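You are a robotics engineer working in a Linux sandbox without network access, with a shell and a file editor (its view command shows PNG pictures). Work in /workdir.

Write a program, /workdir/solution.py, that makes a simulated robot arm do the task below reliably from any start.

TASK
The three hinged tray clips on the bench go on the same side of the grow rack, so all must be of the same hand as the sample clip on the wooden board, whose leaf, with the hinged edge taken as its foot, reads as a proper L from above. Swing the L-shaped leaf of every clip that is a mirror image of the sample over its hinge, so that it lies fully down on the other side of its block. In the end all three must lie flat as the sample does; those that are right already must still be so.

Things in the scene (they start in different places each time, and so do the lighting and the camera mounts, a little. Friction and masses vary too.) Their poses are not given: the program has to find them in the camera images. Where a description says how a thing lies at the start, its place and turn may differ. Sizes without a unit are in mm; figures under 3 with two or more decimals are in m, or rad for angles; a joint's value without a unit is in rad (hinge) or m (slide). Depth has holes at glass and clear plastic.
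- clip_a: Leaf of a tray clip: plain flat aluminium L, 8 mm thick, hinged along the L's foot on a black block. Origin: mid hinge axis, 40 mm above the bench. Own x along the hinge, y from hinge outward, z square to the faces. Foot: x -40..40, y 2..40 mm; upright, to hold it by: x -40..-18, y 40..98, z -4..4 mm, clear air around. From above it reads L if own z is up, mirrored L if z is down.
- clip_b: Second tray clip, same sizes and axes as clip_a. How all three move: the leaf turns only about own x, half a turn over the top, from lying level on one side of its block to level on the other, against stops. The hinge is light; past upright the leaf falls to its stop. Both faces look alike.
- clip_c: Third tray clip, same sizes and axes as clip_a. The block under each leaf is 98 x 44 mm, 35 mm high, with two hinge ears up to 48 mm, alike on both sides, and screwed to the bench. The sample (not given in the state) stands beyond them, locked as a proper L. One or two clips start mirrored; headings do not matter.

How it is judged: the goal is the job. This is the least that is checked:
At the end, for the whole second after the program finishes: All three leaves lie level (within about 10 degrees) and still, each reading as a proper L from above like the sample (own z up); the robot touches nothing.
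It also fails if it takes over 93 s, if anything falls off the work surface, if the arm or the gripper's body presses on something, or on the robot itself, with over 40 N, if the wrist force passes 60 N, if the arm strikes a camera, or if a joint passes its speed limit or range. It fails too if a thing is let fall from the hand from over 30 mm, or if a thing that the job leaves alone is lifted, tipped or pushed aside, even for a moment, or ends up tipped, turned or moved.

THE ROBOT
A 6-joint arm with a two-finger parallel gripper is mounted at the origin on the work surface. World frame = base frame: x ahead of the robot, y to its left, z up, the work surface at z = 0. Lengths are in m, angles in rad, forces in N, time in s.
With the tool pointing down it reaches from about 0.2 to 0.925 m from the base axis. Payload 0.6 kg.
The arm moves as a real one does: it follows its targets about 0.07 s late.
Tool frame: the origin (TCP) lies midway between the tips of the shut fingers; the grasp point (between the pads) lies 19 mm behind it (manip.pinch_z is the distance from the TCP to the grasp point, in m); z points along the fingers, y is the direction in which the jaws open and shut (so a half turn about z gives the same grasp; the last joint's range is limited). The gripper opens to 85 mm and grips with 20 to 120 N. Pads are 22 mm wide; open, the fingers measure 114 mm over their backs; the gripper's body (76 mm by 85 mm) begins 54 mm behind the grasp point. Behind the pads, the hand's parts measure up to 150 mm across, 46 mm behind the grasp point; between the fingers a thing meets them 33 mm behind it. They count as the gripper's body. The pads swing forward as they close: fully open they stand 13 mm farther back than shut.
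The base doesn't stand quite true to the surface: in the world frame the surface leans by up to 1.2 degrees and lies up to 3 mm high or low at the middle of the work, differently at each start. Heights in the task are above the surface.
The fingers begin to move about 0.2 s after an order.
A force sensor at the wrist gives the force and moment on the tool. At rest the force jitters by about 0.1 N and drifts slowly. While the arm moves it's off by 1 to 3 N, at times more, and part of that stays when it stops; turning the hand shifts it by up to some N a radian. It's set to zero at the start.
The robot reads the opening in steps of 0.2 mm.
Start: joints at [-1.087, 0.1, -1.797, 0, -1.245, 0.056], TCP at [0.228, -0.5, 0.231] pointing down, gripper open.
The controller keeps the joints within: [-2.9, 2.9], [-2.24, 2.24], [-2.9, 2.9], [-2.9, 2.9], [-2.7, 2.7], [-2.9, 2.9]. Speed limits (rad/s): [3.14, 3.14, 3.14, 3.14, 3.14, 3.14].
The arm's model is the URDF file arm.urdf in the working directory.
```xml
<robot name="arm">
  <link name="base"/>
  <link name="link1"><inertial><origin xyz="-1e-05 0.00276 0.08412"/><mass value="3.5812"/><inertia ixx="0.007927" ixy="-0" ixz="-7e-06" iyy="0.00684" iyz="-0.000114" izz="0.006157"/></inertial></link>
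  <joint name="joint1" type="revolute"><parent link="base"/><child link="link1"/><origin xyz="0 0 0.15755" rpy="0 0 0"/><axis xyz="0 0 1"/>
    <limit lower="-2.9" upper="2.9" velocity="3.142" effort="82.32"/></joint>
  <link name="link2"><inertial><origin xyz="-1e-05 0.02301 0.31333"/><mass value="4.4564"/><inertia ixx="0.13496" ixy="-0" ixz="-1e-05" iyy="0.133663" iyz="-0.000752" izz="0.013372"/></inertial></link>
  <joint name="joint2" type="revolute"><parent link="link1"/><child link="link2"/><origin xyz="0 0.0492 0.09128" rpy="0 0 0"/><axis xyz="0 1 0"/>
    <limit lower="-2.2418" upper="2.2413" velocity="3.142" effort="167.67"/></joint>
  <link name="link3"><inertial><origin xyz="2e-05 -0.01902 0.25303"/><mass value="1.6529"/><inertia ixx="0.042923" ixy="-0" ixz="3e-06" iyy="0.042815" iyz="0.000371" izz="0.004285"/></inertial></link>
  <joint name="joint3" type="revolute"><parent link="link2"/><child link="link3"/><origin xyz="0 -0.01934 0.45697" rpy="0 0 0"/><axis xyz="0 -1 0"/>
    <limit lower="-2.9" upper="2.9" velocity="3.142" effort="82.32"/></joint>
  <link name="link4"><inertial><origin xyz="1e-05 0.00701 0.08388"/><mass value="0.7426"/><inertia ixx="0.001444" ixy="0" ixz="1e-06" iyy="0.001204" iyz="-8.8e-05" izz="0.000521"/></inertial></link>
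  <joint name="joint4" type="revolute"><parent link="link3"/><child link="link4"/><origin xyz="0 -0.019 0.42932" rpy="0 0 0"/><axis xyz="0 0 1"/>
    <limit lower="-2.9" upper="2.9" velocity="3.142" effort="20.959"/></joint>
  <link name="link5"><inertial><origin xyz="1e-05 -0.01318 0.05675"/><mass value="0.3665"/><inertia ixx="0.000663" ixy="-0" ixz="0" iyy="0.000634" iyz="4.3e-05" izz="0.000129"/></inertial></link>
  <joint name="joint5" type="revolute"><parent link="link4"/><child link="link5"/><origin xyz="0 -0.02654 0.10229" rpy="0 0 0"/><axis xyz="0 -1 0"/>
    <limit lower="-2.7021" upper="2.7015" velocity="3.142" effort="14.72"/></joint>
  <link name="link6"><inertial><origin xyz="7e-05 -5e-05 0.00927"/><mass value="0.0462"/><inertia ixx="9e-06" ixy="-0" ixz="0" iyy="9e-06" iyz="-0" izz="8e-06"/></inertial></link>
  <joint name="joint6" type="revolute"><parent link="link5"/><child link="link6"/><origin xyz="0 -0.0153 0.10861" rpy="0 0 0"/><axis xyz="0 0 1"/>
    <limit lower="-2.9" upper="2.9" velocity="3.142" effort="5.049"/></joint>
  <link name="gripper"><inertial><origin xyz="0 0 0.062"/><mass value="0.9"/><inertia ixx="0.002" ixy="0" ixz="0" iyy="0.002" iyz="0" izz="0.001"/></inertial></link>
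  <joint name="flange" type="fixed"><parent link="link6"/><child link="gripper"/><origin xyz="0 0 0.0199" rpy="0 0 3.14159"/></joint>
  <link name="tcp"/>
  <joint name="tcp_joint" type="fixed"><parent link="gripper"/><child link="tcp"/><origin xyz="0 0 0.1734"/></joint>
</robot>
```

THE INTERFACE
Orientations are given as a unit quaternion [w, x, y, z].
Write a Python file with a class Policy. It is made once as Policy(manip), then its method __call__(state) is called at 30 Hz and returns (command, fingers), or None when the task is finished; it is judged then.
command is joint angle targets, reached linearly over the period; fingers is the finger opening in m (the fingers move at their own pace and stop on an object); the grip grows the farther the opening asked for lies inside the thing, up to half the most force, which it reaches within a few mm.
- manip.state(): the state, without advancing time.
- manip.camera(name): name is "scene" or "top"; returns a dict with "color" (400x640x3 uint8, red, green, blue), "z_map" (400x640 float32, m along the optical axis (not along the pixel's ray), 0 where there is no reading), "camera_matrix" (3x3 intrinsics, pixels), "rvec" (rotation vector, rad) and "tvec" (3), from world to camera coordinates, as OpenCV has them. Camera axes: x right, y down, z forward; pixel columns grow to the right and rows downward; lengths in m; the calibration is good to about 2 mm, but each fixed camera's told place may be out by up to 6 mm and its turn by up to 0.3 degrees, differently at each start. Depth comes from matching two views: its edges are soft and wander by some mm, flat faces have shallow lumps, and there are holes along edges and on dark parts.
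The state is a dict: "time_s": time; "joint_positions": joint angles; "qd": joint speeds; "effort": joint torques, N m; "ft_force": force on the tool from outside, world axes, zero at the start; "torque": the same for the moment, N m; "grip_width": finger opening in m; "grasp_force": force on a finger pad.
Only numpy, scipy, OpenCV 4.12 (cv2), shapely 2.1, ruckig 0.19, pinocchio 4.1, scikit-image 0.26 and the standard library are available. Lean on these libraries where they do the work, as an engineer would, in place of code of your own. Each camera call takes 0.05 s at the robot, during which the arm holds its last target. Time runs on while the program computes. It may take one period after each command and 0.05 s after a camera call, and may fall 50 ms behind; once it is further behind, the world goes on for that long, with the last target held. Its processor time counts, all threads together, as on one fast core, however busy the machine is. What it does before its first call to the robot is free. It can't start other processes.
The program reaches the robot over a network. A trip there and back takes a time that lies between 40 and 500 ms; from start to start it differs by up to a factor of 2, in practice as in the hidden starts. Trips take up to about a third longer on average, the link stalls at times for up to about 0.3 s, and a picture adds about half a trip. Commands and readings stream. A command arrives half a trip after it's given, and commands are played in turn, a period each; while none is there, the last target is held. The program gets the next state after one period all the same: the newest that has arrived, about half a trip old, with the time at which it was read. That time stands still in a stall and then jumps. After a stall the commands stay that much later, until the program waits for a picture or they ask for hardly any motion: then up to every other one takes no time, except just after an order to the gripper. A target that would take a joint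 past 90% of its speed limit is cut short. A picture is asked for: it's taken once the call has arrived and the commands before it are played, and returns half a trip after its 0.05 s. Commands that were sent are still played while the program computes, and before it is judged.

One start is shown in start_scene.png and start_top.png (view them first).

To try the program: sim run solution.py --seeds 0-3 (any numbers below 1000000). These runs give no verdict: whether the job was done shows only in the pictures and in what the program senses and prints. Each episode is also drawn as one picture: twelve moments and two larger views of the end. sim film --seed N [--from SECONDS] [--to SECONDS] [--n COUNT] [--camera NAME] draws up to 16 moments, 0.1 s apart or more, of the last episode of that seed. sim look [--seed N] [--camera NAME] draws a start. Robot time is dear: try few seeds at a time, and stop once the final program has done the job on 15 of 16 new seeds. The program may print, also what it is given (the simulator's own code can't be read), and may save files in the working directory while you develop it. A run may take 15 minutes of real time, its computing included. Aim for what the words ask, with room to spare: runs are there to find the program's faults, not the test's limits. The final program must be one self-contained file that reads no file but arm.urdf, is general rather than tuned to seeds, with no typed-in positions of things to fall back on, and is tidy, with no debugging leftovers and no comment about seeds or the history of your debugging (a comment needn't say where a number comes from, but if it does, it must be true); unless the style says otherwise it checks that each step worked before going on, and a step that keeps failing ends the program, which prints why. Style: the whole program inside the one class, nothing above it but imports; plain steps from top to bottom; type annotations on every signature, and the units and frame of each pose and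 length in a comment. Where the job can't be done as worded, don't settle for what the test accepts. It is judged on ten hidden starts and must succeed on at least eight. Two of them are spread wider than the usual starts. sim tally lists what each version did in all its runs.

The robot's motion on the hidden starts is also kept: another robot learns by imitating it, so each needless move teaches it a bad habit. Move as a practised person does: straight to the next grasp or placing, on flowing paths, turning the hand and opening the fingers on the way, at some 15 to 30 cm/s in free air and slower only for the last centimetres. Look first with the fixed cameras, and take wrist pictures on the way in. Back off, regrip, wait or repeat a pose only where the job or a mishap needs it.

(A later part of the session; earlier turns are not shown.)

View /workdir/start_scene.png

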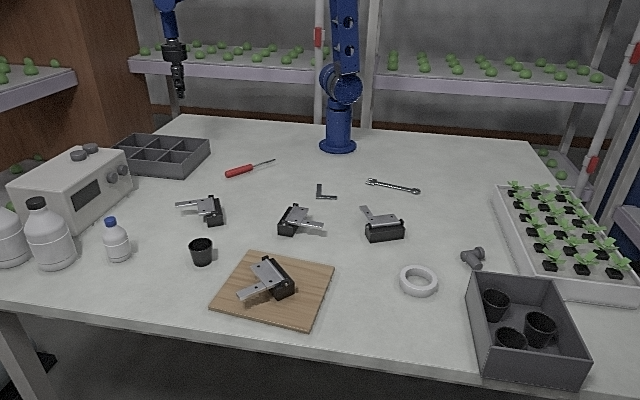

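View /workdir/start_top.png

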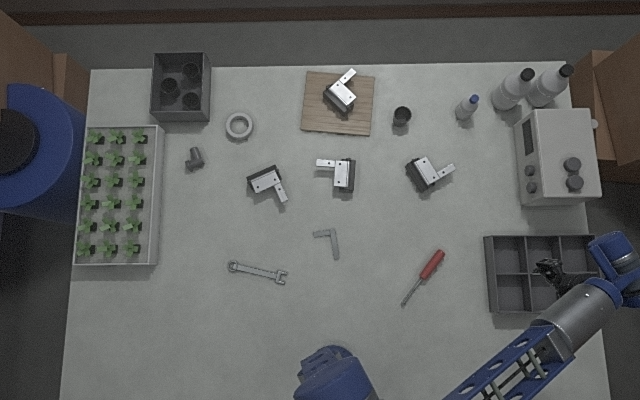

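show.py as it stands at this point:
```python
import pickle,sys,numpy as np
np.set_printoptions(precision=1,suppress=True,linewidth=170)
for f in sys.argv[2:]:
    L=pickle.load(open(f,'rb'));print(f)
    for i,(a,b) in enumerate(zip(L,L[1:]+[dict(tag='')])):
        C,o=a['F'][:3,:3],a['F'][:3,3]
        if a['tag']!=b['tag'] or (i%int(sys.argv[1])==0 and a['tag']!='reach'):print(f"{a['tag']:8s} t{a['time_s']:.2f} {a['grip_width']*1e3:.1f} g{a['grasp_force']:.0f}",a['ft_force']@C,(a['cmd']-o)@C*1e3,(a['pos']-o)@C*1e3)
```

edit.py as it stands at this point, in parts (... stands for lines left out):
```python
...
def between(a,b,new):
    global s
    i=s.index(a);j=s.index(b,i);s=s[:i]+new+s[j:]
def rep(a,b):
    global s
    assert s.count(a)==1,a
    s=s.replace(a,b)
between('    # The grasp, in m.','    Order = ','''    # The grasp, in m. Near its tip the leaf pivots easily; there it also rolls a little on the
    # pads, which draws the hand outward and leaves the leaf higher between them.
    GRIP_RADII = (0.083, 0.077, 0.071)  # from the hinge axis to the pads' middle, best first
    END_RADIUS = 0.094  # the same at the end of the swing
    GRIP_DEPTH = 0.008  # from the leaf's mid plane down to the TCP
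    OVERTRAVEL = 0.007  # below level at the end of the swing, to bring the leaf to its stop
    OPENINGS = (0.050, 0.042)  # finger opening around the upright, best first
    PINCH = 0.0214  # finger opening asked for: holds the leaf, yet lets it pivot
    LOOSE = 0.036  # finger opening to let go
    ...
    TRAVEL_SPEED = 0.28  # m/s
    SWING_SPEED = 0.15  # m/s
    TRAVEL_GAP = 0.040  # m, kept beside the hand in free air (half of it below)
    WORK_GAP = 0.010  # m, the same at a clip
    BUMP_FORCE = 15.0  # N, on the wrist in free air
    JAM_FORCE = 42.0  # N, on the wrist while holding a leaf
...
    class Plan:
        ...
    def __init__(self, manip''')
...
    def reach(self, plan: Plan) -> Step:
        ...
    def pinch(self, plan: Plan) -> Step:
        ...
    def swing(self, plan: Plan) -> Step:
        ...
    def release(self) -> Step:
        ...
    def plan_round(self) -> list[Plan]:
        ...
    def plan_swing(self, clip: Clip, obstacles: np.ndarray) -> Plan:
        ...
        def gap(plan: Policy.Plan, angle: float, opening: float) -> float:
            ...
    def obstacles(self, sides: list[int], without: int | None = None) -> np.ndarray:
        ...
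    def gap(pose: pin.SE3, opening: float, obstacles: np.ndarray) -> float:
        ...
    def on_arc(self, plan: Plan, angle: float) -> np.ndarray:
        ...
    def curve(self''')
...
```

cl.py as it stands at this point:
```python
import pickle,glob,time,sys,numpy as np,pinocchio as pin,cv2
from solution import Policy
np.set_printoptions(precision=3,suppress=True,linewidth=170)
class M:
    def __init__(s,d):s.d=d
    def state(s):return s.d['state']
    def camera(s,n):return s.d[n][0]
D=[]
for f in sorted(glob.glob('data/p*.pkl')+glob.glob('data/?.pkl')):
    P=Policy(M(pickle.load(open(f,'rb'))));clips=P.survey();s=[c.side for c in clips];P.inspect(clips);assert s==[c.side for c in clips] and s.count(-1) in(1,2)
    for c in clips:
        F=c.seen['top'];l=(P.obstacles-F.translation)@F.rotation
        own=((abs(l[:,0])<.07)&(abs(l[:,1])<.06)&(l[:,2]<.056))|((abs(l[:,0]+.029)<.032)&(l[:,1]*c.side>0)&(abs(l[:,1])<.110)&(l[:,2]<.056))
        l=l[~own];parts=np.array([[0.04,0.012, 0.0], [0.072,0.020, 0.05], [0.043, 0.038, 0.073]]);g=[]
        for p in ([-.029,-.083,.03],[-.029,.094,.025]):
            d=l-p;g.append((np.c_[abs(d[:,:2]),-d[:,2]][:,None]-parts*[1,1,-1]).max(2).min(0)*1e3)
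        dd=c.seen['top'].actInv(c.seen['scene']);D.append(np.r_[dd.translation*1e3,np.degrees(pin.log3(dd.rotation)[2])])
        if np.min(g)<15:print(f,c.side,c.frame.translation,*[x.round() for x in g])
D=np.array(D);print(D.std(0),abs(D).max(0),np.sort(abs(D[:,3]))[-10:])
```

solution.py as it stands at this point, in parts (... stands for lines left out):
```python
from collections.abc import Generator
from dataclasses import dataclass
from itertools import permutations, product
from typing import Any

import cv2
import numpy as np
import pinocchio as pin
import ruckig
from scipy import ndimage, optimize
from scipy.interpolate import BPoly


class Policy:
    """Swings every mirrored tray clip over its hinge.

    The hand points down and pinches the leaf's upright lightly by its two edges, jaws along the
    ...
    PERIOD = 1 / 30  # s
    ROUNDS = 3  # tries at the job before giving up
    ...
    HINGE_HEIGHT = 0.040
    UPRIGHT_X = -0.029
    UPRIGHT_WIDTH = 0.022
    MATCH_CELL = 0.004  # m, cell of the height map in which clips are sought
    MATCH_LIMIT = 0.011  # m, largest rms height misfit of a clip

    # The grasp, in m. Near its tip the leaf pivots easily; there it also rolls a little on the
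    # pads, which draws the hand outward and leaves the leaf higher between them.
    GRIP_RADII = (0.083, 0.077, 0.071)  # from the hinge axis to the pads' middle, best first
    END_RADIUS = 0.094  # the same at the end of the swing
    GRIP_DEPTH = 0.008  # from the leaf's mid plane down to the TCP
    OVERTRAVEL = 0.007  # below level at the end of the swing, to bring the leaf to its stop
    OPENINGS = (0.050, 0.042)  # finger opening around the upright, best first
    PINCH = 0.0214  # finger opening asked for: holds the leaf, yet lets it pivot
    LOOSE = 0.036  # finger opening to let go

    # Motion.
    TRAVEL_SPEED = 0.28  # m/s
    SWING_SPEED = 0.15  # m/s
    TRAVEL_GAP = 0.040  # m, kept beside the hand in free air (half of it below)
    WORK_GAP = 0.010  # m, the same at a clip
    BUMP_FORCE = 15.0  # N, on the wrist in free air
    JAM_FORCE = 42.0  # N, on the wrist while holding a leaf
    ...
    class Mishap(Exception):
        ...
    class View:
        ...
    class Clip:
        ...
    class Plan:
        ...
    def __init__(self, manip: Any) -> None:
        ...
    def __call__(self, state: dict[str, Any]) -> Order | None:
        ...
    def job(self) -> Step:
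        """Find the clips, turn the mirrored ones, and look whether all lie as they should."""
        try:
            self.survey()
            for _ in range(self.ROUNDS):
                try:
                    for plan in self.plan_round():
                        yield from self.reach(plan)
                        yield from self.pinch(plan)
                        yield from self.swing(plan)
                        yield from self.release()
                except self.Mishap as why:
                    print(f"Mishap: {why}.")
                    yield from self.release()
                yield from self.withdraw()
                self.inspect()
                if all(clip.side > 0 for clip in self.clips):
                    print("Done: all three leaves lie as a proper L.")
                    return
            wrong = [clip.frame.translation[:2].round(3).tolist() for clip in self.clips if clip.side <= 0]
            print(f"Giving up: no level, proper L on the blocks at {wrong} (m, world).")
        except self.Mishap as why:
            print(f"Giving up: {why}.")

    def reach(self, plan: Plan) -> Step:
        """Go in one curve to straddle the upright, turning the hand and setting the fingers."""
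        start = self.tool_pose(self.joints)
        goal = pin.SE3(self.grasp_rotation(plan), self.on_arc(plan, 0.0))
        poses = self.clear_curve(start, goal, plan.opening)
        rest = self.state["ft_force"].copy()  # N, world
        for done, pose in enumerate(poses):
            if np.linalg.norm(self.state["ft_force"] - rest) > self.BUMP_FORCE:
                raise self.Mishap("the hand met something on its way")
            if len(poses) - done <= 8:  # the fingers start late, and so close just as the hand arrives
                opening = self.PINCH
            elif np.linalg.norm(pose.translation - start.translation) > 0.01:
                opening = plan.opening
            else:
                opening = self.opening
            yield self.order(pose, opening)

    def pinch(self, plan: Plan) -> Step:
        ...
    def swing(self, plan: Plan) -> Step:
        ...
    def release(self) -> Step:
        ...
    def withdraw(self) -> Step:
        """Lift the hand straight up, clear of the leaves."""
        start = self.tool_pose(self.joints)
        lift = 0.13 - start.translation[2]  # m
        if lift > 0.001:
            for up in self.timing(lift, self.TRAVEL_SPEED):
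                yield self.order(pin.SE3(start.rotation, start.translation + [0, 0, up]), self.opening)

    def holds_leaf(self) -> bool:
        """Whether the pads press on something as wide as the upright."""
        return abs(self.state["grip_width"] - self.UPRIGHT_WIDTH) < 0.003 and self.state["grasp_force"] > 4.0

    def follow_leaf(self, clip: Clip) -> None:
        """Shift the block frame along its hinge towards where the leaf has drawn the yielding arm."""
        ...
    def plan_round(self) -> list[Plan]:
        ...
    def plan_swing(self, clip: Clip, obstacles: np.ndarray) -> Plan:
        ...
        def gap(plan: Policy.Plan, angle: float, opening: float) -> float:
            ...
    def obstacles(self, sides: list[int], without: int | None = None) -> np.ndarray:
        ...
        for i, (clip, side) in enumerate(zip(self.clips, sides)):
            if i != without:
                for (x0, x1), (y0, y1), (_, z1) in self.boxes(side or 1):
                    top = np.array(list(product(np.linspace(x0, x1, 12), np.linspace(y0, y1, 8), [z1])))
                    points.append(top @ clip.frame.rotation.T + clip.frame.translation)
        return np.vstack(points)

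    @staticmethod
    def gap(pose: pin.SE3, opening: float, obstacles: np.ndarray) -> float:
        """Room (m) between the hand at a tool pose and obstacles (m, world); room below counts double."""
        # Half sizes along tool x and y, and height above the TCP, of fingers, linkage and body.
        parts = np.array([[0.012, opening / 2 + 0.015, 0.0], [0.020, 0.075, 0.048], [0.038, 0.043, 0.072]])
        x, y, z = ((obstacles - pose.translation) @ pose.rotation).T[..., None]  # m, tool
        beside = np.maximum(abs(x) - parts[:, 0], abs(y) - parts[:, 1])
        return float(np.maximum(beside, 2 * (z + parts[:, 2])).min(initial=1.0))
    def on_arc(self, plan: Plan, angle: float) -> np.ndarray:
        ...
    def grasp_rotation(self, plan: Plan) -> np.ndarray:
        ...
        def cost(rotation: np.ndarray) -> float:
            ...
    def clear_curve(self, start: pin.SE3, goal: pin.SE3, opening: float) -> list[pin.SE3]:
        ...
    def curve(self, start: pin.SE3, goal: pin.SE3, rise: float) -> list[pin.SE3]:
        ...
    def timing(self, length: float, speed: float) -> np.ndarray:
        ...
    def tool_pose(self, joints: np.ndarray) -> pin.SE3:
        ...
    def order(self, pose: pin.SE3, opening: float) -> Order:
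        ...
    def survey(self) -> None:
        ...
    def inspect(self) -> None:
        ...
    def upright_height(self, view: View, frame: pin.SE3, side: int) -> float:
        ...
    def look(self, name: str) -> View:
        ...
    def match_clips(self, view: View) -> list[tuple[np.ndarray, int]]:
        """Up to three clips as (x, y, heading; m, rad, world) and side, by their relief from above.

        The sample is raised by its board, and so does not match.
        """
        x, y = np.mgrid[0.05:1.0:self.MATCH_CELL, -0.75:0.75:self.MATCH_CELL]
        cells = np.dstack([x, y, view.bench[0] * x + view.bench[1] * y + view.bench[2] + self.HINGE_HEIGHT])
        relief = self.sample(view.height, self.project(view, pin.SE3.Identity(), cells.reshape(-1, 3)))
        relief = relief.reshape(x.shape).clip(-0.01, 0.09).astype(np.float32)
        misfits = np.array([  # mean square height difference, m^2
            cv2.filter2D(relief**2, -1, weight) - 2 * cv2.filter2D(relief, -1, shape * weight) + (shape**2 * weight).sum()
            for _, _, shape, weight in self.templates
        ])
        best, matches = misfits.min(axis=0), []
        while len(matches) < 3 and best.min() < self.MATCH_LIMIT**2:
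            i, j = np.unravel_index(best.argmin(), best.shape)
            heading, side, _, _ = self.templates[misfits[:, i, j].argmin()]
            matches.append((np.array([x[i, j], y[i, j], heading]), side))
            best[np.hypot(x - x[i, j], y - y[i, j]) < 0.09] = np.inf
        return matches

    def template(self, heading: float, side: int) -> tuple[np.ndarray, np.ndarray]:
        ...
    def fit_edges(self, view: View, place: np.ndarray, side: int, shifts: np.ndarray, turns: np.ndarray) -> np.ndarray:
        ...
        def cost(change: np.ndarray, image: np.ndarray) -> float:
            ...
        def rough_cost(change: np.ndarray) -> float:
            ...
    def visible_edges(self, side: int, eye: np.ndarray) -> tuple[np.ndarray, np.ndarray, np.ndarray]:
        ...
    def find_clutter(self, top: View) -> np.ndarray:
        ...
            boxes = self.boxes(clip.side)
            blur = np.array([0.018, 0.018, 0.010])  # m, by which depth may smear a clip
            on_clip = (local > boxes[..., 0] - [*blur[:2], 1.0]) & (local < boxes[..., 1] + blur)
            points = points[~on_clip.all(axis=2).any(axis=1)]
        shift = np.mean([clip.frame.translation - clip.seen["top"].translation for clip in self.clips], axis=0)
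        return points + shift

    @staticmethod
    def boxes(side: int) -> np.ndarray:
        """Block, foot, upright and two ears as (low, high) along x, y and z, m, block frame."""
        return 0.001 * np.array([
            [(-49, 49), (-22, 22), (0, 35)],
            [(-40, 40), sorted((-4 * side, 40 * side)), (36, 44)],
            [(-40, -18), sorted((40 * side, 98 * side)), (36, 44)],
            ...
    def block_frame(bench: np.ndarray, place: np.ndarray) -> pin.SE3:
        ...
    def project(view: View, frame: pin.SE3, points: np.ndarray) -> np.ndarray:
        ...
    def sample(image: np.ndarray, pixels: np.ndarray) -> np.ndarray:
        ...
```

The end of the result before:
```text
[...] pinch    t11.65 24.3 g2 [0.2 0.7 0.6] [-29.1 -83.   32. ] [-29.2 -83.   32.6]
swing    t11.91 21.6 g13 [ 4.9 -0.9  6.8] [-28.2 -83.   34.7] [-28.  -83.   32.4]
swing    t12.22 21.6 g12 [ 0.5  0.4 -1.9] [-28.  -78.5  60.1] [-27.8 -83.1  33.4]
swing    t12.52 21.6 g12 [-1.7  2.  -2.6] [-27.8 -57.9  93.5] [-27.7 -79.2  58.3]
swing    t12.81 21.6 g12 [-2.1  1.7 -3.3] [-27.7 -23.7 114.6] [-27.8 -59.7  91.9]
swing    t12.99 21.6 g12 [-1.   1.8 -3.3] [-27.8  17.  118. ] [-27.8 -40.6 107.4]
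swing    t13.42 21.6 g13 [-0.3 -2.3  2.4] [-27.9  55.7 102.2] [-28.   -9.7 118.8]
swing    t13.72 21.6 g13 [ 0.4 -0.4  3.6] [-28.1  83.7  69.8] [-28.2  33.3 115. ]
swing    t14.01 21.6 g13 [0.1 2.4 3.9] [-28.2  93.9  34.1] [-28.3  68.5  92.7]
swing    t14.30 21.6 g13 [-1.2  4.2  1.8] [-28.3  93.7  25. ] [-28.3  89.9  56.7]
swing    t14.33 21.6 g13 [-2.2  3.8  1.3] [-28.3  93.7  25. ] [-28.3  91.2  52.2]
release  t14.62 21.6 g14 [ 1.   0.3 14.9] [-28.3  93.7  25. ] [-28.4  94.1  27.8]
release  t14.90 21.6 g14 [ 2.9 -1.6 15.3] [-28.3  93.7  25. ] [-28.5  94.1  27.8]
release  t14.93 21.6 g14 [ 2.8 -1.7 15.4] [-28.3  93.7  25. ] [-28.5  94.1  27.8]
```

```bash
cd /workdir; sed -i 's/OVERTRAVEL = 0.007 /OVERTRAVEL = 0.0025 /' solution.py; rm logs/*
mk(){ cat solution.py wrap.txt > $1; cat >> $1 <<E
    def survey(s):
        super().survey()
        for c,e in zip([c for c in s.clips if c.side<0],$2):
            c.frame=c.frame*pin.SE3(pin.rpy.rpyToMatrix(0,0,np.radians(e[3])),np.array(e[:3])*1e-3)
E
}
mk d1.py "[(6,7,3,2),(-6,-7,3,-2)]"; mk d2.py "[(-5,-7,-3,2),(0,0,15,0)]"
sim run d1.py --seeds 3; python show.py 12 logs/* | grep -v withdraw; rm logs/*; sim run d2.py --seeds 4;  python show.py 15 logs/* | grep -v withdraw
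```

View /workdir/pics/film_40_25.png

```text
seed 3: ran (18.45 s, 0.85 s of it while the program computed)
  peaks (forces smoothed over 0.04 s; joint_speed as a share of its limit): {'wrist_N': 25.65, 'joint_speed': 0.18}
  printed:
    Done: all three leaves lie as a proper L.
    log 12499 [40, 40, -2, -2, 42, 194, 8, 3, 39, 42, 0, -2]
seed 3 drawn, picture: /workdir/pics/film_41_3.png
1 run
logs/12499.pkl
reach    t5.28 50.1 g0 [-0.  -0.2 -1.4] [-29. -83.  32.] [-28.1 -81.9  48.4]
pinch    t5.63 39.2 g5 [-8.4 -0.9  3.7] [-29. -83.  32.] [-29.1 -83.   32.7]
pinch    t5.70 29.5 g9 [-17.    3.5  14. ] [-30.1 -83.   32. ] [-33.6 -83.3  33.1]
swing    t6.04 21.8 g18 [-15.3   6.   13.9] [-35.7 -82.7  40. ] [-37.2 -83.4  33.6]
swing    t6.41 21.8 g18 [-1.5 -2.  -4.4] [-37.5 -66.5  83.5] [-37.8 -83.1  36.3]
swing    t6.83 21.6 g10 [-1.5  1.6 -3.5] [-37.7 -23.5 114.6] [-37.6 -67.5  81.6]
swing    t7.20 21.6 g9 [ 4.3  1.  -6.1] [-36.5  30.9 114.7] [-36.  -28.6 112.4]
swing    t7.65 21.6 g8 [ 7.  -1.9 -4.7] [-34.2  76.2  81.9] [-33.2  28.6 116.3]
swing    t8.02 21.6 g8 [6.4 7.3 7.9] [-31.6  93.7  36.1] [-30.9  71.7  90.3]
swing    t8.34 21.6 g10 [ 6.7 11.5  3.8] [-30.1  94.   29.5] [-29.6  94.9  49.1]
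release  t8.42 21.6 g10 [ 6.5 11.5  1.7] [-30.1  94.   29.5] [-29.4  96.9  41. ]
release  t8.82 21.6 g10 [ 4.4 11.   0.7] [-30.1  94.   29.5] [-29.2  98.4  29.7]
release  t8.88 21.6 g10 [ 4.3 11.1  0.7] [-30.1  94.   29.5] [-29.2  98.4  29.7]
reach    t10.98 50.1 g0 [-0.7 -0.1 -1.1] [-29. -83.  32.] [-28.2 -84.2  54.9]
pinch    t11.22 50.1 g0 [-0.3  0.5  0. ] [-29. -83.  32.] [-29.1 -83.2  34.8]
pinch    t11.47 25.8 g12 [24.5  9.6 -0.1] [-27.8 -83.   32. ] [-21.5 -83.4  34.4]
swing    t11.62 21.6 g11 [19.5  4.5 -0.9] [-24.8 -83.   33. ] [-19.3 -83.4  35. ]
swing    t12.03 21.6 g11 [10.4  1.5 -1.6] [-19.6 -77.1  64.1] [-18.9 -83.4  35.2]
swing    t12.43 21.6 g11 [ 3.4 -1.6 -2.6] [-18.9 -43.9 104.9] [-18.8 -78.7  61.5]
swing    t12.85 21.6 g10 [-3.7 -5.4  5.1] [-19.3   8.1 118.9] [-19.5 -45.5 106.9]
swing    t13.25 21.6 g12 [-9.3 -0.9 19.6] [-20.2  59.7  99.1] [-20.6   5.8 123.1]
swing    t13.63 21.6 g16 [-7.7 11.5 18.1] [-21.5  90.6  52.4] [-22.   60.8 102.8]
swing    t14.05 21.6 g15 [ 1.4 14.7  5.4] [-22.6  94.   29.6] [-22.8  95.6  52.4]
swing    t14.09 21.6 g15 [ 1.2 13.4  3.4] [-22.6  94.   29.5] [-22.8  96.9  47.4]
release  t14.44 21.6 g15 [ 3.7 12.2  1.1] [-22.6  94.   29.5] [-22.9  99.   29.5]
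release  t14.62 21.6 g15 [ 3.7 12.3  1.3] [-22.6  94.   29.5] [-22.9  99.   29.4]
seed 4: ran (13.79 s, 0.84 s of it while the program computed)
  peaks (forces smoothed over 0.04 s; joint_speed as a share of its limit): {'wrist_N': 14.23, 'joint_speed': 0.27}
  printed:
    Done: all three leaves lie as a proper L.
    log 26369 [41, 43, 1, 1, 43, 41, -1, 1, 42, 42, -4, 558]
seed 4 drawn, picture: /workdir/pics/film_42_4.png
1 run
logs/26369.pkl
reach    t6.17 50.1 g0 [-0.6  0.7 -1.1] [-29. -83.  32.] [-12.5 -82.4  71.8]
pinch    t6.68 41.7 g0 [0.2 0.9 0. ] [-29. -83.  32.] [-28.7 -82.6  32.6]
pinch    t6.82 22.3 g3 [-5.9 -0.5 -0.4] [-29. -83.  32.] [-29.2 -82.7  32.6]
swing    t7.18 21.8 g16 [0.6 2.2 4.5] [-29.4 -82.4  42.6] [-29.5 -82.8  32.6]
swing    t7.67 21.8 g15 [-2.8  5.3 -3.1] [-29.3 -54.5  96.7] [-29.3 -81.7  48.2]
swing    t8.19 21.8 g15 [ 6.  -4.7  3.8] [-28.7   8.1 118.9] [-28.4 -46.8 105.5]
swing    t8.68 21.8 g15 [7.8 0.4 6.9] [-27.1  70.2  89.3] [-26.5  21.3 120.8]
swing    t9.18 21.8 g21 [5.2 0.4 6.5] [-25.2  93.9  34.2] [-24.8  80.6  82.8]
swing    t9.43 21.8 g22 [4.1 1.7 3.6] [-24.6  94.   29.5] [-24.4  94.4  50.5]
release  t9.66 21.8 g22 [4.2 4.2 3.9] [-24.6  94.   29.5] [-24.3  96.1  33. ]
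release  t9.99 21.8 g23 [ 6.3  1.  12.4] [-24.6  94.   29.5] [-24.4  96.1  32.6]
```

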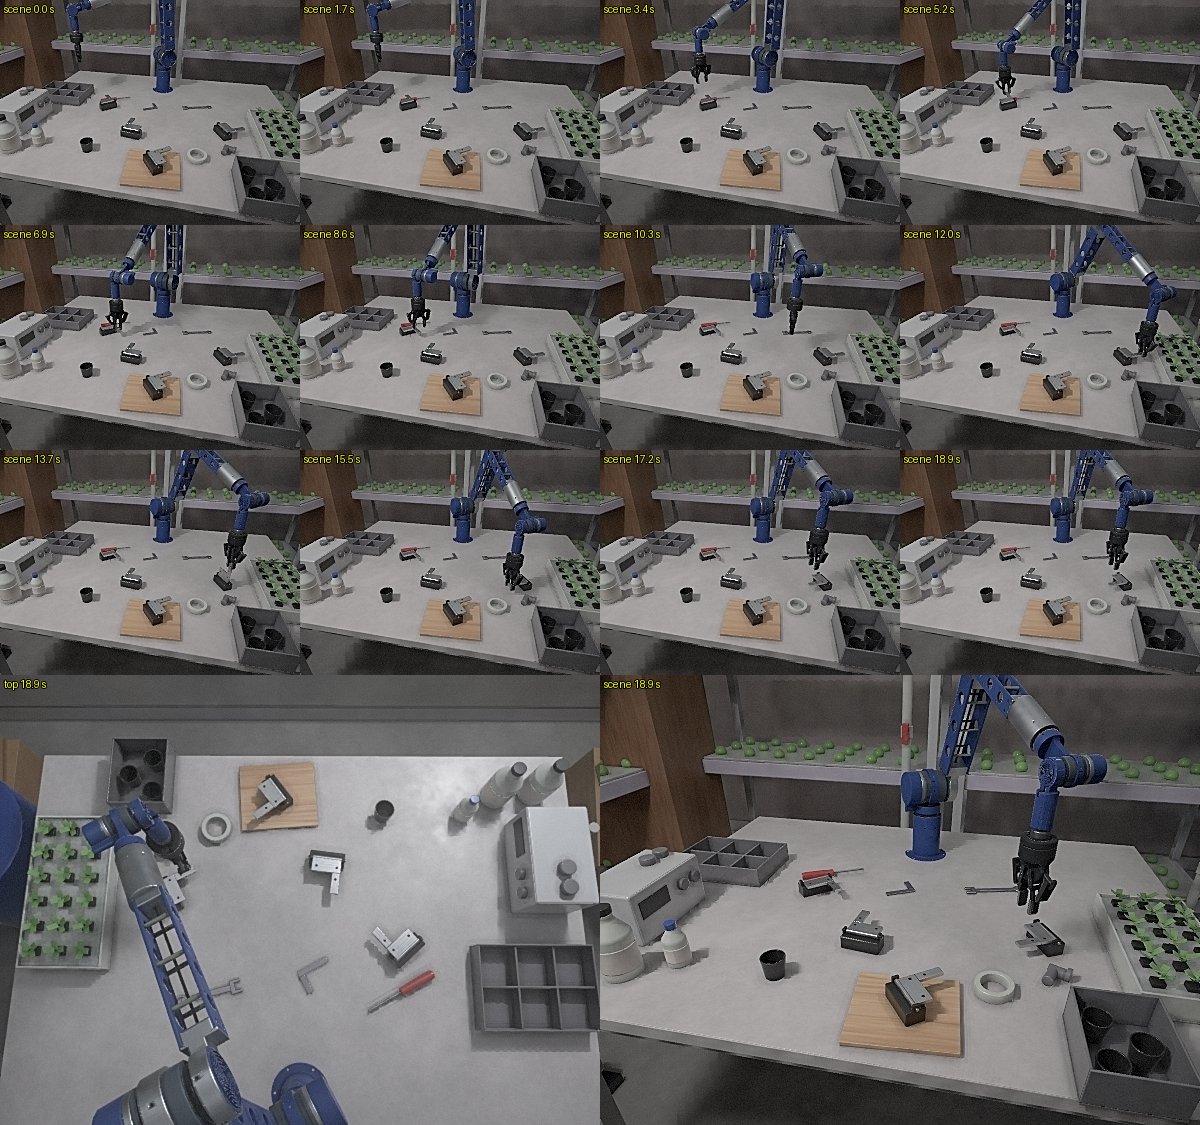

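```bash
cd /workdir; cat > edit3.py <<'E'
exec(open('edit.py').read().split("between('    # The grasp")[0])
between('        rest = self.state','    def pinch','''        for done, pose in enumerate(poses):
            under_way = np.linalg.norm(pose.translation - start.translation) > 0.01
            if under_way and np.linalg.norm(self.state["ft_force"]) > self.BUMP_FORCE:
                raise self.Mishap("the hand met something on its way")
            if len(poses) - done <= 8:  # the fingers start late, and so close just as the hand arrives
                yield self.order(pose, self.PINCH)
            else:
                yield self.order(pose, plan.opening if under_way else self.opening)

''')
open('solution.py','w').write(s)
E
python edit3.py; rm logs/*; cat solution.py wrap.txt > dev.py; cp dev.py d2.py; cat >> d2.py <<E
    def survey(s):
        super().survey()
        for c in s.clips: c.frame=c.frame*pin.SE3(np.eye(3),np.array([0,0,.015]))
E
sim run d2.py --seeds 12; python show.py 30 logs/* ; rm logs/*; sim run dev.py --seeds 16; python show.py 12 logs/* | grep -v withdraw; ls -t pics | head -1
```

```text
seed 12: ran (16.72 s, 0.88 s of it while the program computed)
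  peaks (forces smoothed over 0.04 s; joint_speed as a share of its limit): {'wrist_N': 16.22, 'joint_speed': 0.14}
  printed:
    Mishap: no leaf between the pads (opening 0.0213 m).
    Done: all three leaves lie as a proper L.
    log 40011 [43, 42, -2, -5, -1, 444, 42, 530, 43, 44, 9, -1, 41, 39, -1, -2, 41, 497, -2, 564, 43, 44, 7, -2]
seed 12 drawn, picture: /workdir/pics/film_43_12.png
1 run
logs/40011.pkl
reach    t3.97 50.1 g0 [-0.5  0.8 -0.2] [-29. -83.  32.] [-28.9 -82.8  53.6]
pinch    t4.53 21.3 g0 [-0.1 -0.3  0. ] [-29. -83.  32.] [-29.  -82.7  32.5]
pinch    t5.53 21.3 g0 [ 0.1 -0.3 -0. ] [-29. -83.  32.] [-29. -83.  32.]
pinch    t5.94 21.3 g0 [-0.  -0.2 -0. ] [-29. -83.  32.] [-29. -83.  32.]
release  t6.47 22.8 g0 [-0.1 -0.2  0.1] [-29. -83.  32.] [-29. -83.  32.]
withdraw t6.53 31.0 g0 [ 0.1 -0.2  0.1] [-29.  -83.   32.1] [-29. -83.  32.]
withdraw t7.53 36.0 g0 [-0.   0.6  0. ] [-28.6 -81.6 112.1] [-28.7 -82.   82.3]
withdraw t7.65 36.0 g0 [ 0.4 -0.6  1. ] [-28.6 -81.6 112.7] [-28.5 -81.4  97.8]
reach    t9.76 50.1 g0 [ 0.5  0.7 -0.4] [-29. -83.  32.] [-29.1 -83.2  41.8]
pinch    t10.15 26.8 g8 [16.7 -2.8  3.7] [-28.3 -83.   32. ] [-26.  -82.7  32.7]
swing    t10.32 21.6 g9 [12.3 -0.4  2.3] [-25.4 -83.   33. ] [-23.2 -82.7  33. ]
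swing    t11.29 21.6 g7 [ 1.6  5.4 -7.5] [-22.8 -19.2 115.9] [-22.8 -61.5  88.8]
swing    t12.32 21.6 g8 [0.2 3.3 6.2] [-23.9  90.6  52.4] [-24.1  65.8  99.5]
swing    t12.79 21.6 g10 [ 1.3 12.2  4.2] [-24.4  94.   29.5] [-24.5  99.5  45.2]
release  t13.28 22.1 g2 [3.7 8.4 2. ] [-24.4  94.   29.5] [-24.5 100.9  34.7]
withdraw t13.32 26.3 g0 [-0.5  1.4 -1.4] [-24.4  94.   29.5] [-25.   98.1  33.6]
withdraw t14.32 36.0 g0 [ 0.6 -0.6  0.2] [-24.   95.4 111.6] [-24.1  95.1  81.9]
withdraw t14.50 36.0 g0 [-0.5 -0.9  0.2] [-24.   95.5 113.5] [-23.9  95.6 102.4]
seed 16: ran (18.77 s, 0.86 s of it while the program computed)
  peaks (forces smoothed over 0.04 s; joint_speed as a share of its limit): {'wrist_N': 10.76, 'joint_speed': 0.29}
  printed:
    Giving up: no level, proper L on the blocks at [[0.452, -0.204]] (m, world).
    log 32341 [45, 56, 8, -1, 6, 61, 1, 1, 44, 207, 5, 0, 49, 54, 10, 1, 4, 62, 0, 2, 45, 196, 5, 0, 47, 53, 10, -1, 5, 59, 1, 0, 43, 198, 4, -3]
seed 16 drawn, picture: /workdir/pics/film_44_16.png
1 run
logs/32341.pkl
reach    t3.69 50.1 g0 [-1.6 -0.8 -0.3] [-29. -83.  32.] [-28.9 -82.5  42.7]
pinch    t3.89 50.1 g0 [-0.6 -0.1  0.3] [-29. -83.  32.] [-28.7 -82.6  33.1]
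pinch    t4.08 25.5 g0 [-0.6 -0.  -0. ] [-28.8 -83.   32. ] [-28.6 -83.   32.5]
swing    t4.29 21.8 g17 [ 3.8  1.7 -0.4] [-27.7 -83.   33. ] [-27.2 -83.1  32.8]
swing    t4.67 21.8 g17 [ 5.   1.4 -3. ] [-27.3 -77.1  64. ] [-27.4 -83.   35.1]
swing    t5.08 21.8 g17 [ 6.5  1.9 -5.7] [-27.3 -44.1 104.7] [-27.2 -73.   72.7]
swing    t5.47 21.8 g15 [ 4.  -0.6 -5.5] [-26.8   7.7 118.9] [-26.6 -36.2 108.9]
swing    t5.89 21.6 g15 [ 3.9 -2.2 -0.9] [-25.9  59.3  99.5] [-25.6  20.2 117.3]
swing    t6.25 21.8 g17 [ 3.6 -2.9  2.5] [-25.   88.7  58.4] [-24.7  63.6  95.6]
swing    t6.61 21.8 g17 [ 5.9 -2.9  0.4] [-24.5  91.3  49.9] [-24.4  87.3  60.4]
release  t6.64 21.8 g16 [ 4.7 -4.7  0.6] [-24.5  91.3  49.9] [-24.3  87.5  59.9]
release  t7.08 21.8 g16 [ 3.9 -2.7  1.6] [-24.5  91.3  49.9] [-24.2  90.6  49.6]
release  t7.12 21.8 g16 [ 4.  -2.8  1.6] [-24.5  91.3  49.9] [-24.2  90.6  49.6]
reach    t10.34 50.1 g0 [ 0.6 -1.1 -0.4] [-29. -83.  32.] [-29.1 -82.5  54.7]
pinch    t10.65 50.1 g0 [-0.2 -1.2  0.1] [-29. -83.  32.] [-28.6 -82.9  33. ]
pinch    t10.82 26.8 g0 [ 0.4 -0.7  0.4] [-28.9 -83.   32. ] [-28.8 -83.2  32.6]
swing    t11.07 21.6 g14 [-2.1  0.9  4.3] [-30.  -82.9  36.1] [-30.3 -83.2  32.7]
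swing    t11.47 21.6 g13 [-0.2 -4.3 -3.4] [-30.3 -71.3  76. ] [-30.4 -83.1  35. ]
swing    t11.87 21.6 g14 [-0.6 -0.5 -2.8] [-30.5 -32.  111.3] [-30.6 -69.6  77.3]
swing    t12.27 21.6 g14 [-0.4 -0.5 -7.5] [-30.9  21.8 117.1] [-31.  -29.1 111.1]
swing    t12.59 21.6 g13 [ -3.1  -2.5 -10.4] [-31.4  70.2  89.3] [-31.5  13.4 118.1]
swing    t13.08 21.6 g13 [-4.5 -1.4 -0.2] [-32.   93.   41.5] [-32.2  69.7  89.7]
swing    t13.44 21.6 g13 [-3.6 -1.6  0.6] [-32.3  94.   29.5] [-32.4  90.7  46.3]
release  t13.47 21.6 g13 [-4.1 -2.1  0.7] [-32.3  94.   29.5] [-32.4  91.3  42.8]
release  t13.88 21.6 g13 [-4.5 -2.3  0.8] [-32.3  94.   29.5] [-32.4  92.4  30.6]
release  t13.94 22.3 g1 [-3.7 -2.2  0.1] [-32.3  94.   29.5] [-32.4  92.4  30.6]
film_44_16.png
```

View /workdir/pics/film_44_16.png

```bash
cd /workdir; python - <<'E'
import pickle,numpy as np,cv2
from solution import Policy
d=pickle.load(open('data/r32341.pkl','rb'))
class M:
    def state(s):return d['state']
    def camera(s,n):return d[n][0]
P=Policy(M());P.survey()
np.set_printoptions(precision=1,suppress=True)
a,b=[c for c in P.clips if c.frame.translation[1]<0][:2]
for c in P.clips:print(c.side,c.frame.translation*1e3)
if a.side>0:a,b=b,a
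for bx in P.boxes(1)[:3]:print([ (a.frame.actInv(b.frame.act(np.array([x,y,0.])))[:2]*1e3) for x in bx[0] for y in bx[1]])
o=[]
for n,(x,y,r) in(('top',(380,222,50)),('scene',(240,200,60))):
    o.append(np.hstack([cv2.resize(d[n][i]['color'][y-r:y+r,x-r:x+r,::-1],(600,600),interpolation=cv2.INTER_CUBIC) for i in(0,-1)]))
cv2.imwrite('a.png',np.vstack(o))
E
```

View /workdir/a.png

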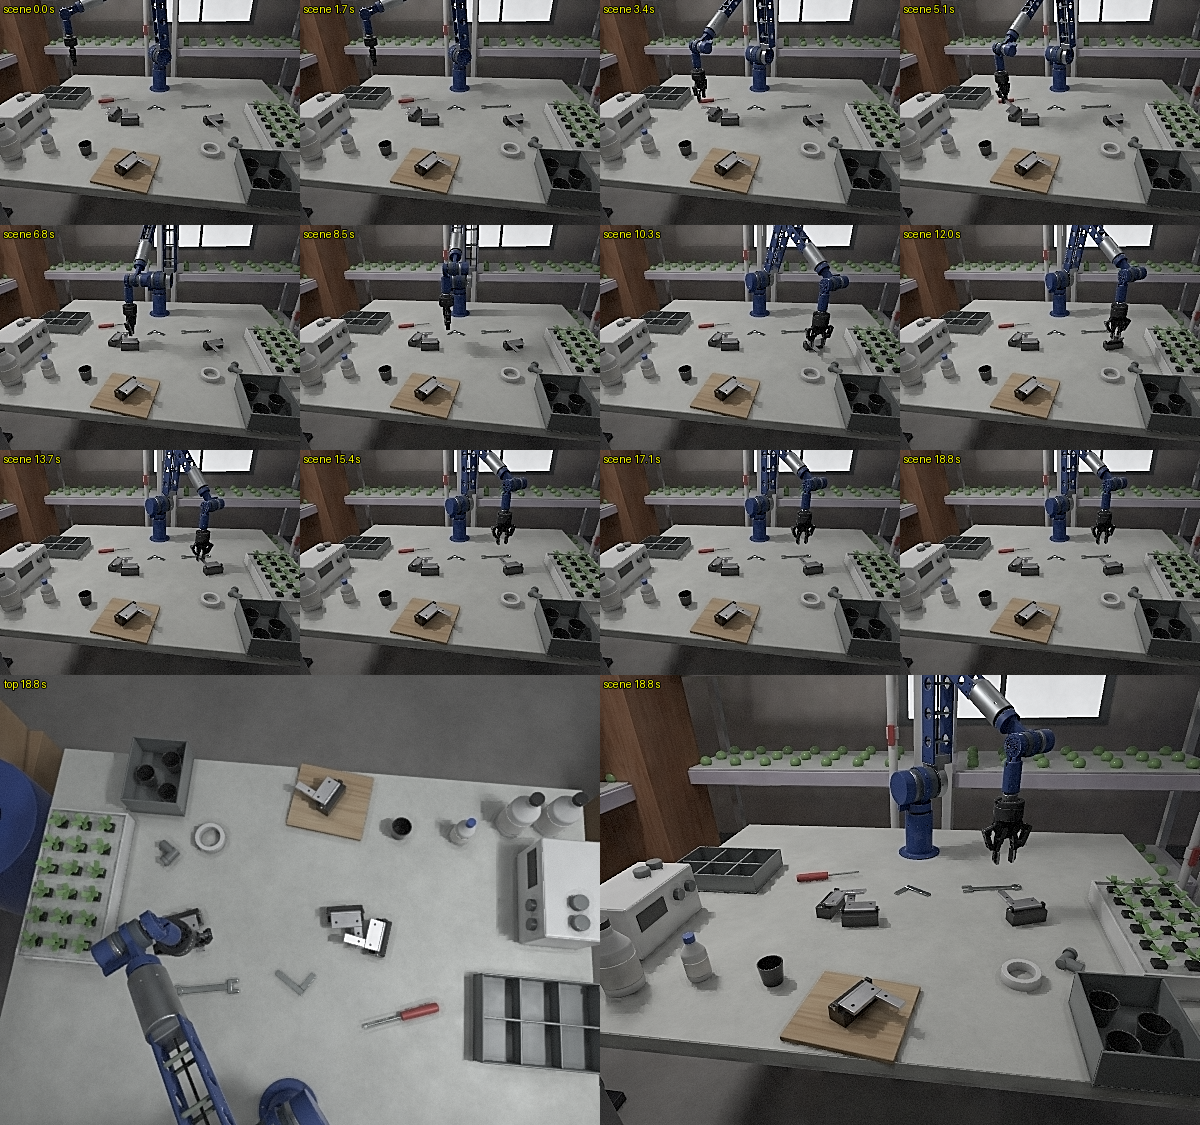

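```text
1 [ 500.9 -105.8   -0.1]
-1 [ 447.7 -203.     1. ]
-1 [445.4 331.4  -3.6]
[array([75.6, 65.3]), array([34.2, 50.4]), array([ 42.5, 157.5]), array([  1.1, 142.7])]
[array([55.6, 67.7]), array([14.2, 52.8]), array([ 28.6, 143. ]), array([-12.8, 128.1])]
[array([14.2, 52.8]), array([-40.4,  33.3]), array([ 6.8, 73.5]), array([-47.8,  54. ])]
```

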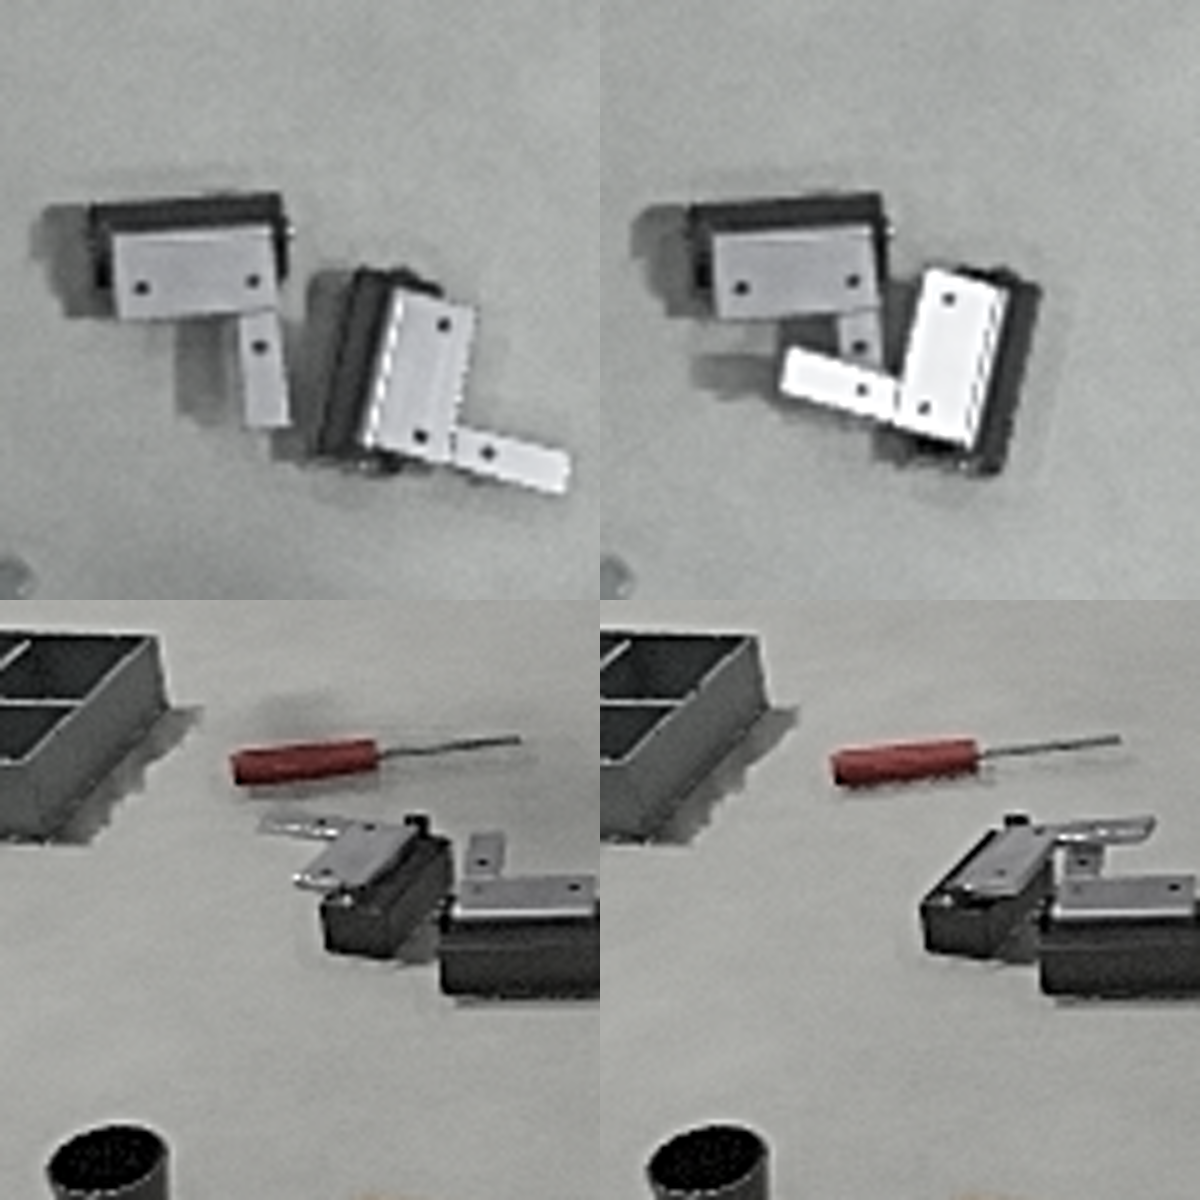

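```bash
cd /workdir; cat > edit4.py <<'E'
exec(open('edit.py').read().split("between('    # The grasp")[0])
between('                if all(clip.side > 0','    def reach','''                if not any(clip.side < 0 for clip in self.clips):
                    break
            self.confirm()
            print("Done: all three leaves lie as a proper L.")
        except self.Mishap as why:
            print(f"Giving up: {why}.")

''')
rep("    def holds_leaf",'''    def confirm(self) -> None:
        """Raise a mishap unless every leaf lies fully down as a proper L."""
        for clip in self.clips:
            leaf = f"the leaf at {clip.frame.translation[:2].round(3).tolist()} (m, world)"
            others = shapely.union_all([self.outline(other) for other in self.clips if other is not clip])
            if clip.side < 0:
                raise self.Mishap(f"{leaf} is still mirrored after {self.ROUNDS} tries")
            if self.outline(clip).buffer(-0.002).intersects(others):
                raise self.Mishap(f"{leaf} overlaps another clip, so they cannot both lie fully down")
            if clip.side == 0:
                raise self.Mishap(f"{leaf} does not lie level")

    def holds_leaf''')
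rep("    @staticmethod\n    def boxes",'''    def outline(self, clip: Clip) -> shapely.Geometry:
        """What a clip with a proper leaf covers above its block's top, seen from above (m, world)."""
        parts = shapely.union_all([shapely.box(*box[:2].T.ravel()) for box in self.boxes(1)[1:]])
        return shapely.transform(parts, lambda xy: xy @ clip.frame.rotation[:2, :2].T + clip.frame.translation[:2])

    @staticmethod
    def boxes''')
rep("import ruckig\n","import ruckig\nimport shapely\n")
open('solution.py','w').write(s)
E
python edit4.py; cat > m.py <<'E'
import pickle,glob,numpy as np,pinocchio as pin
src=open('solution.py').read().replace("len(matches) < 3 and best.min() < self.MATCH_LIMIT**2","len(matches) < 5").replace("matches.append((np.array([x[i, j], y[i, j], heading]), side))","o=min(m[i-4:i+5,j-4:j+5].min(initial=1) for m,t in zip(misfits,self.templates) if t[1]!=side);matches.append((round(best.min()**.5*1e3,1),round(float(o)**.5*1e3,1),round(np.median(relief[i-2:i+3,j-2:j+3])*1e3)))")
g={};exec(src,g)
from solution import Policy
class M:
    def __init__(s,d):s.d=d
    def state(s):return s.d['state']
    def camera(s,n):return s.d[n][0]
for f in sorted(glob.glob('data/p*.pkl')+glob.glob('data/?.pkl')):
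    d=pickle.load(open(f,'rb'));P=g['Policy'](M(d));print(f,[tuple(round(float(v),1) for v in m) for m in P.match_clips(P.look('top'))],end=' ')
    P=Policy(M(d));P.survey()
    for c in P.clips:c.side=1
    try:P.confirm();print()
    except P.Mishap as e:print(e)
E
python m.py
```

```text
data/0.pkl [(5.4, 13.3, 44.0), (5.9, 13.5, 41.0), (7.0, 13.1, 42.0), (15.1, 16.9, 53.0), (18.3, 19.9, 9.0)] 
data/1.pkl [(5.3, 13.5, 43.0), (6.0, 13.6, 43.0), (6.3, 14.1, 41.0), (14.1, 17.1, 54.0), (18.5, 20.4, 7.0)] 
data/2.pkl [(4.4, 13.2, 41.0), (5.7, 14.5, 44.0), (6.8, 13.7, 43.0), (13.4, 16.0, 56.0), (18.3, 19.6, 8.0)] 
data/3.pkl [(5.0, 13.3, 40.0), (6.0, 13.5, 42.0), (7.5, 13.5, 39.0), (14.8, 17.8, 52.0), (17.5, 19.4, 6.0)] 
data/4.pkl [(5.3, 13.2, 41.0), (6.0, 13.7, 39.0), (6.9, 14.1, 43.0), (17.2, 19.0, 54.0), (18.9, 19.8, 42.0)] 
data/5.pkl [(5.6, 14.4, 42.0), (6.7, 13.7, 45.0), (6.9, 13.7, 42.0), (14.4, 16.0, 51.0), (18.0, 18.9, 43.0)] 
data/p10250.pkl [(4.8, 13.0, 44.0), (6.8, 13.8, 42.0), (7.5, 13.7, 42.0), (14.3, 16.6, 52.0), (18.6, 20.1, 27.0)] 
data/p12320.pkl [(5.1, 13.3, 43.0), (5.9, 14.4, 38.0), (6.6, 14.0, 41.0), (13.3, 15.7, 54.0), (18.2, 18.8, 59.0)] 
data/p129.pkl [(6.2, 12.6, 40.0), (7.6, 13.8, 40.0), (8.4, 12.3, 42.0), (17.0, 18.8, 54.0), (19.1, 19.6, 39.0)] 
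data/p16005.pkl [(5.8, 13.7, 41.0), (5.9, 13.3, 43.0), (7.2, 14.1, 42.0), (16.8, 18.8, 54.0), (18.7, 19.9, 42.0)] 
data/p16326.pkl [(5.5, 13.0, 45.0), (5.8, 13.4, 45.0), (6.9, 13.3, 41.0), (14.4, 16.3, 54.0), (17.8, 18.5, 10.0)] 
data/p18708.pkl [(4.9, 13.2, 42.0), (5.6, 13.1, 43.0), (7.0, 13.8, 44.0), (16.9, 18.8, 55.0), (18.4, 19.2, 45.0)] 
data/p19256.pkl [(4.9, 14.0, 40.0), (6.3, 13.6, 42.0), (6.4, 13.2, 44.0), (15.2, 17.0, 53.0), (18.1, 19.9, 10.0)] 
data/p20069.pkl [(5.3, 14.1, 45.0), (5.8, 13.5, 41.0), (6.6, 14.2, 41.0), (15.7, 17.7, 54.0), (18.9, 19.3, 15.0)] 
data/p21653.pkl [(5.6, 13.0, 45.0), (6.4, 13.5, 43.0), (6.4, 13.7, 44.0), (15.7, 17.9, 55.0), (18.3, 20.0, 6.0)] 
data/p22815.pkl [(5.2, 13.6, 43.0), (6.1, 13.4, 43.0), (8.4, 13.1, 41.0), (16.6, 17.1, 55.0), (18.0, 19.7, 10.0)] 
data/p27231.pkl [(4.4, 13.5, 43.0), (6.3, 12.5, 39.0), (6.7, 13.2, 44.0), (16.2, 18.6, 53.0), (18.6, 19.5, 45.0)] 
data/p32341.pkl [(3.9, 13.7, 41.0), (5.8, 13.2, 39.0), (7.2, 13.2, 43.0), (15.8, 17.2, 52.0), (18.7, 20.5, 6.0)] the leaf at [0.501, -0.106] (m, world) overlaps another clip, so they cannot both lie fully down
data/p329.pkl [(5.3, 14.1, 45.0), (5.8, 14.1, 39.0), (8.1, 13.5, 42.0), (15.9, 17.6, 58.0), (18.8, 19.4, 21.0)] 
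data/p40011.pkl [(5.7, 12.8, 41.0), (6.0, 13.1, 45.0), (6.3, 13.9, 43.0), (15.0, 17.6, 56.0), (17.8, 19.1, 6.0)] 
data/p46390.pkl [(6.0, 13.7, 40.0), (6.0, 13.7, 42.0), (6.5, 14.7, 41.0), (14.0, 16.1, 49.0), (18.1, 19.3, 44.0)] 
data/p5211.pkl [(5.5, 13.8, 42.0), (5.7, 13.8, 38.0), (6.4, 13.8, 42.0), (15.3, 17.0, 50.0), (18.3, 19.9, 26.0)] 
data/p5226.pkl [(6.5, 13.7, 44.0), (7.4, 14.1, 42.0), (7.6, 13.4, 40.0), (16.8, 18.5, 51.0), (17.9, 18.8, 9.0)] 
data/p6248.pkl [(5.0, 13.2, 43.0), (6.5, 13.2, 41.0), (6.9, 13.7, 42.0), (15.5, 17.9, 56.0), (18.9, 20.1, 5.0)] 
data/p63986.pkl [(5.0, 13.0, 43.0), (5.8, 13.5, 41.0), (6.5, 13.1, 44.0), (17.7, 18.6, 52.0), (18.3, 19.7, 8.0)] 
data/p7754.pkl [(6.2, 13.6, 43.0), (6.5, 13.6, 43.0), (8.1, 13.4, 41.0), (16.0, 18.1, 51.0), (18.1, 20.1, 9.0)] 
data/p83092.pkl [(5.4, 13.5, 43.0), (5.9, 13.6, 43.0), (8.4, 13.3, 42.0), (16.2, 17.2, 56.0), (17.7, 19.2, 5.0)] 
data/p9105.pkl [(5.9, 13.5, 43.0), (6.2, 13.5, 38.0), (7.3, 13.9, 41.0), (17.2, 17.8, 56.0), (18.4, 20.4, 7.0)] 
data/p9323.pkl [(5.1, 12.9, 40.0), (6.2, 14.0, 37.0), (6.4, 13.3, 43.0), (13.4, 15.6, 55.0), (18.0, 20.0, 6.0)] 
data/p9781.pkl [(5.4, 13.2, 42.0), (5.5, 14.0, 44.0), (6.7, 13.6, 41.0), (15.0, 17.4, 55.0), (18.4, 19.9, 34.0)]
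```

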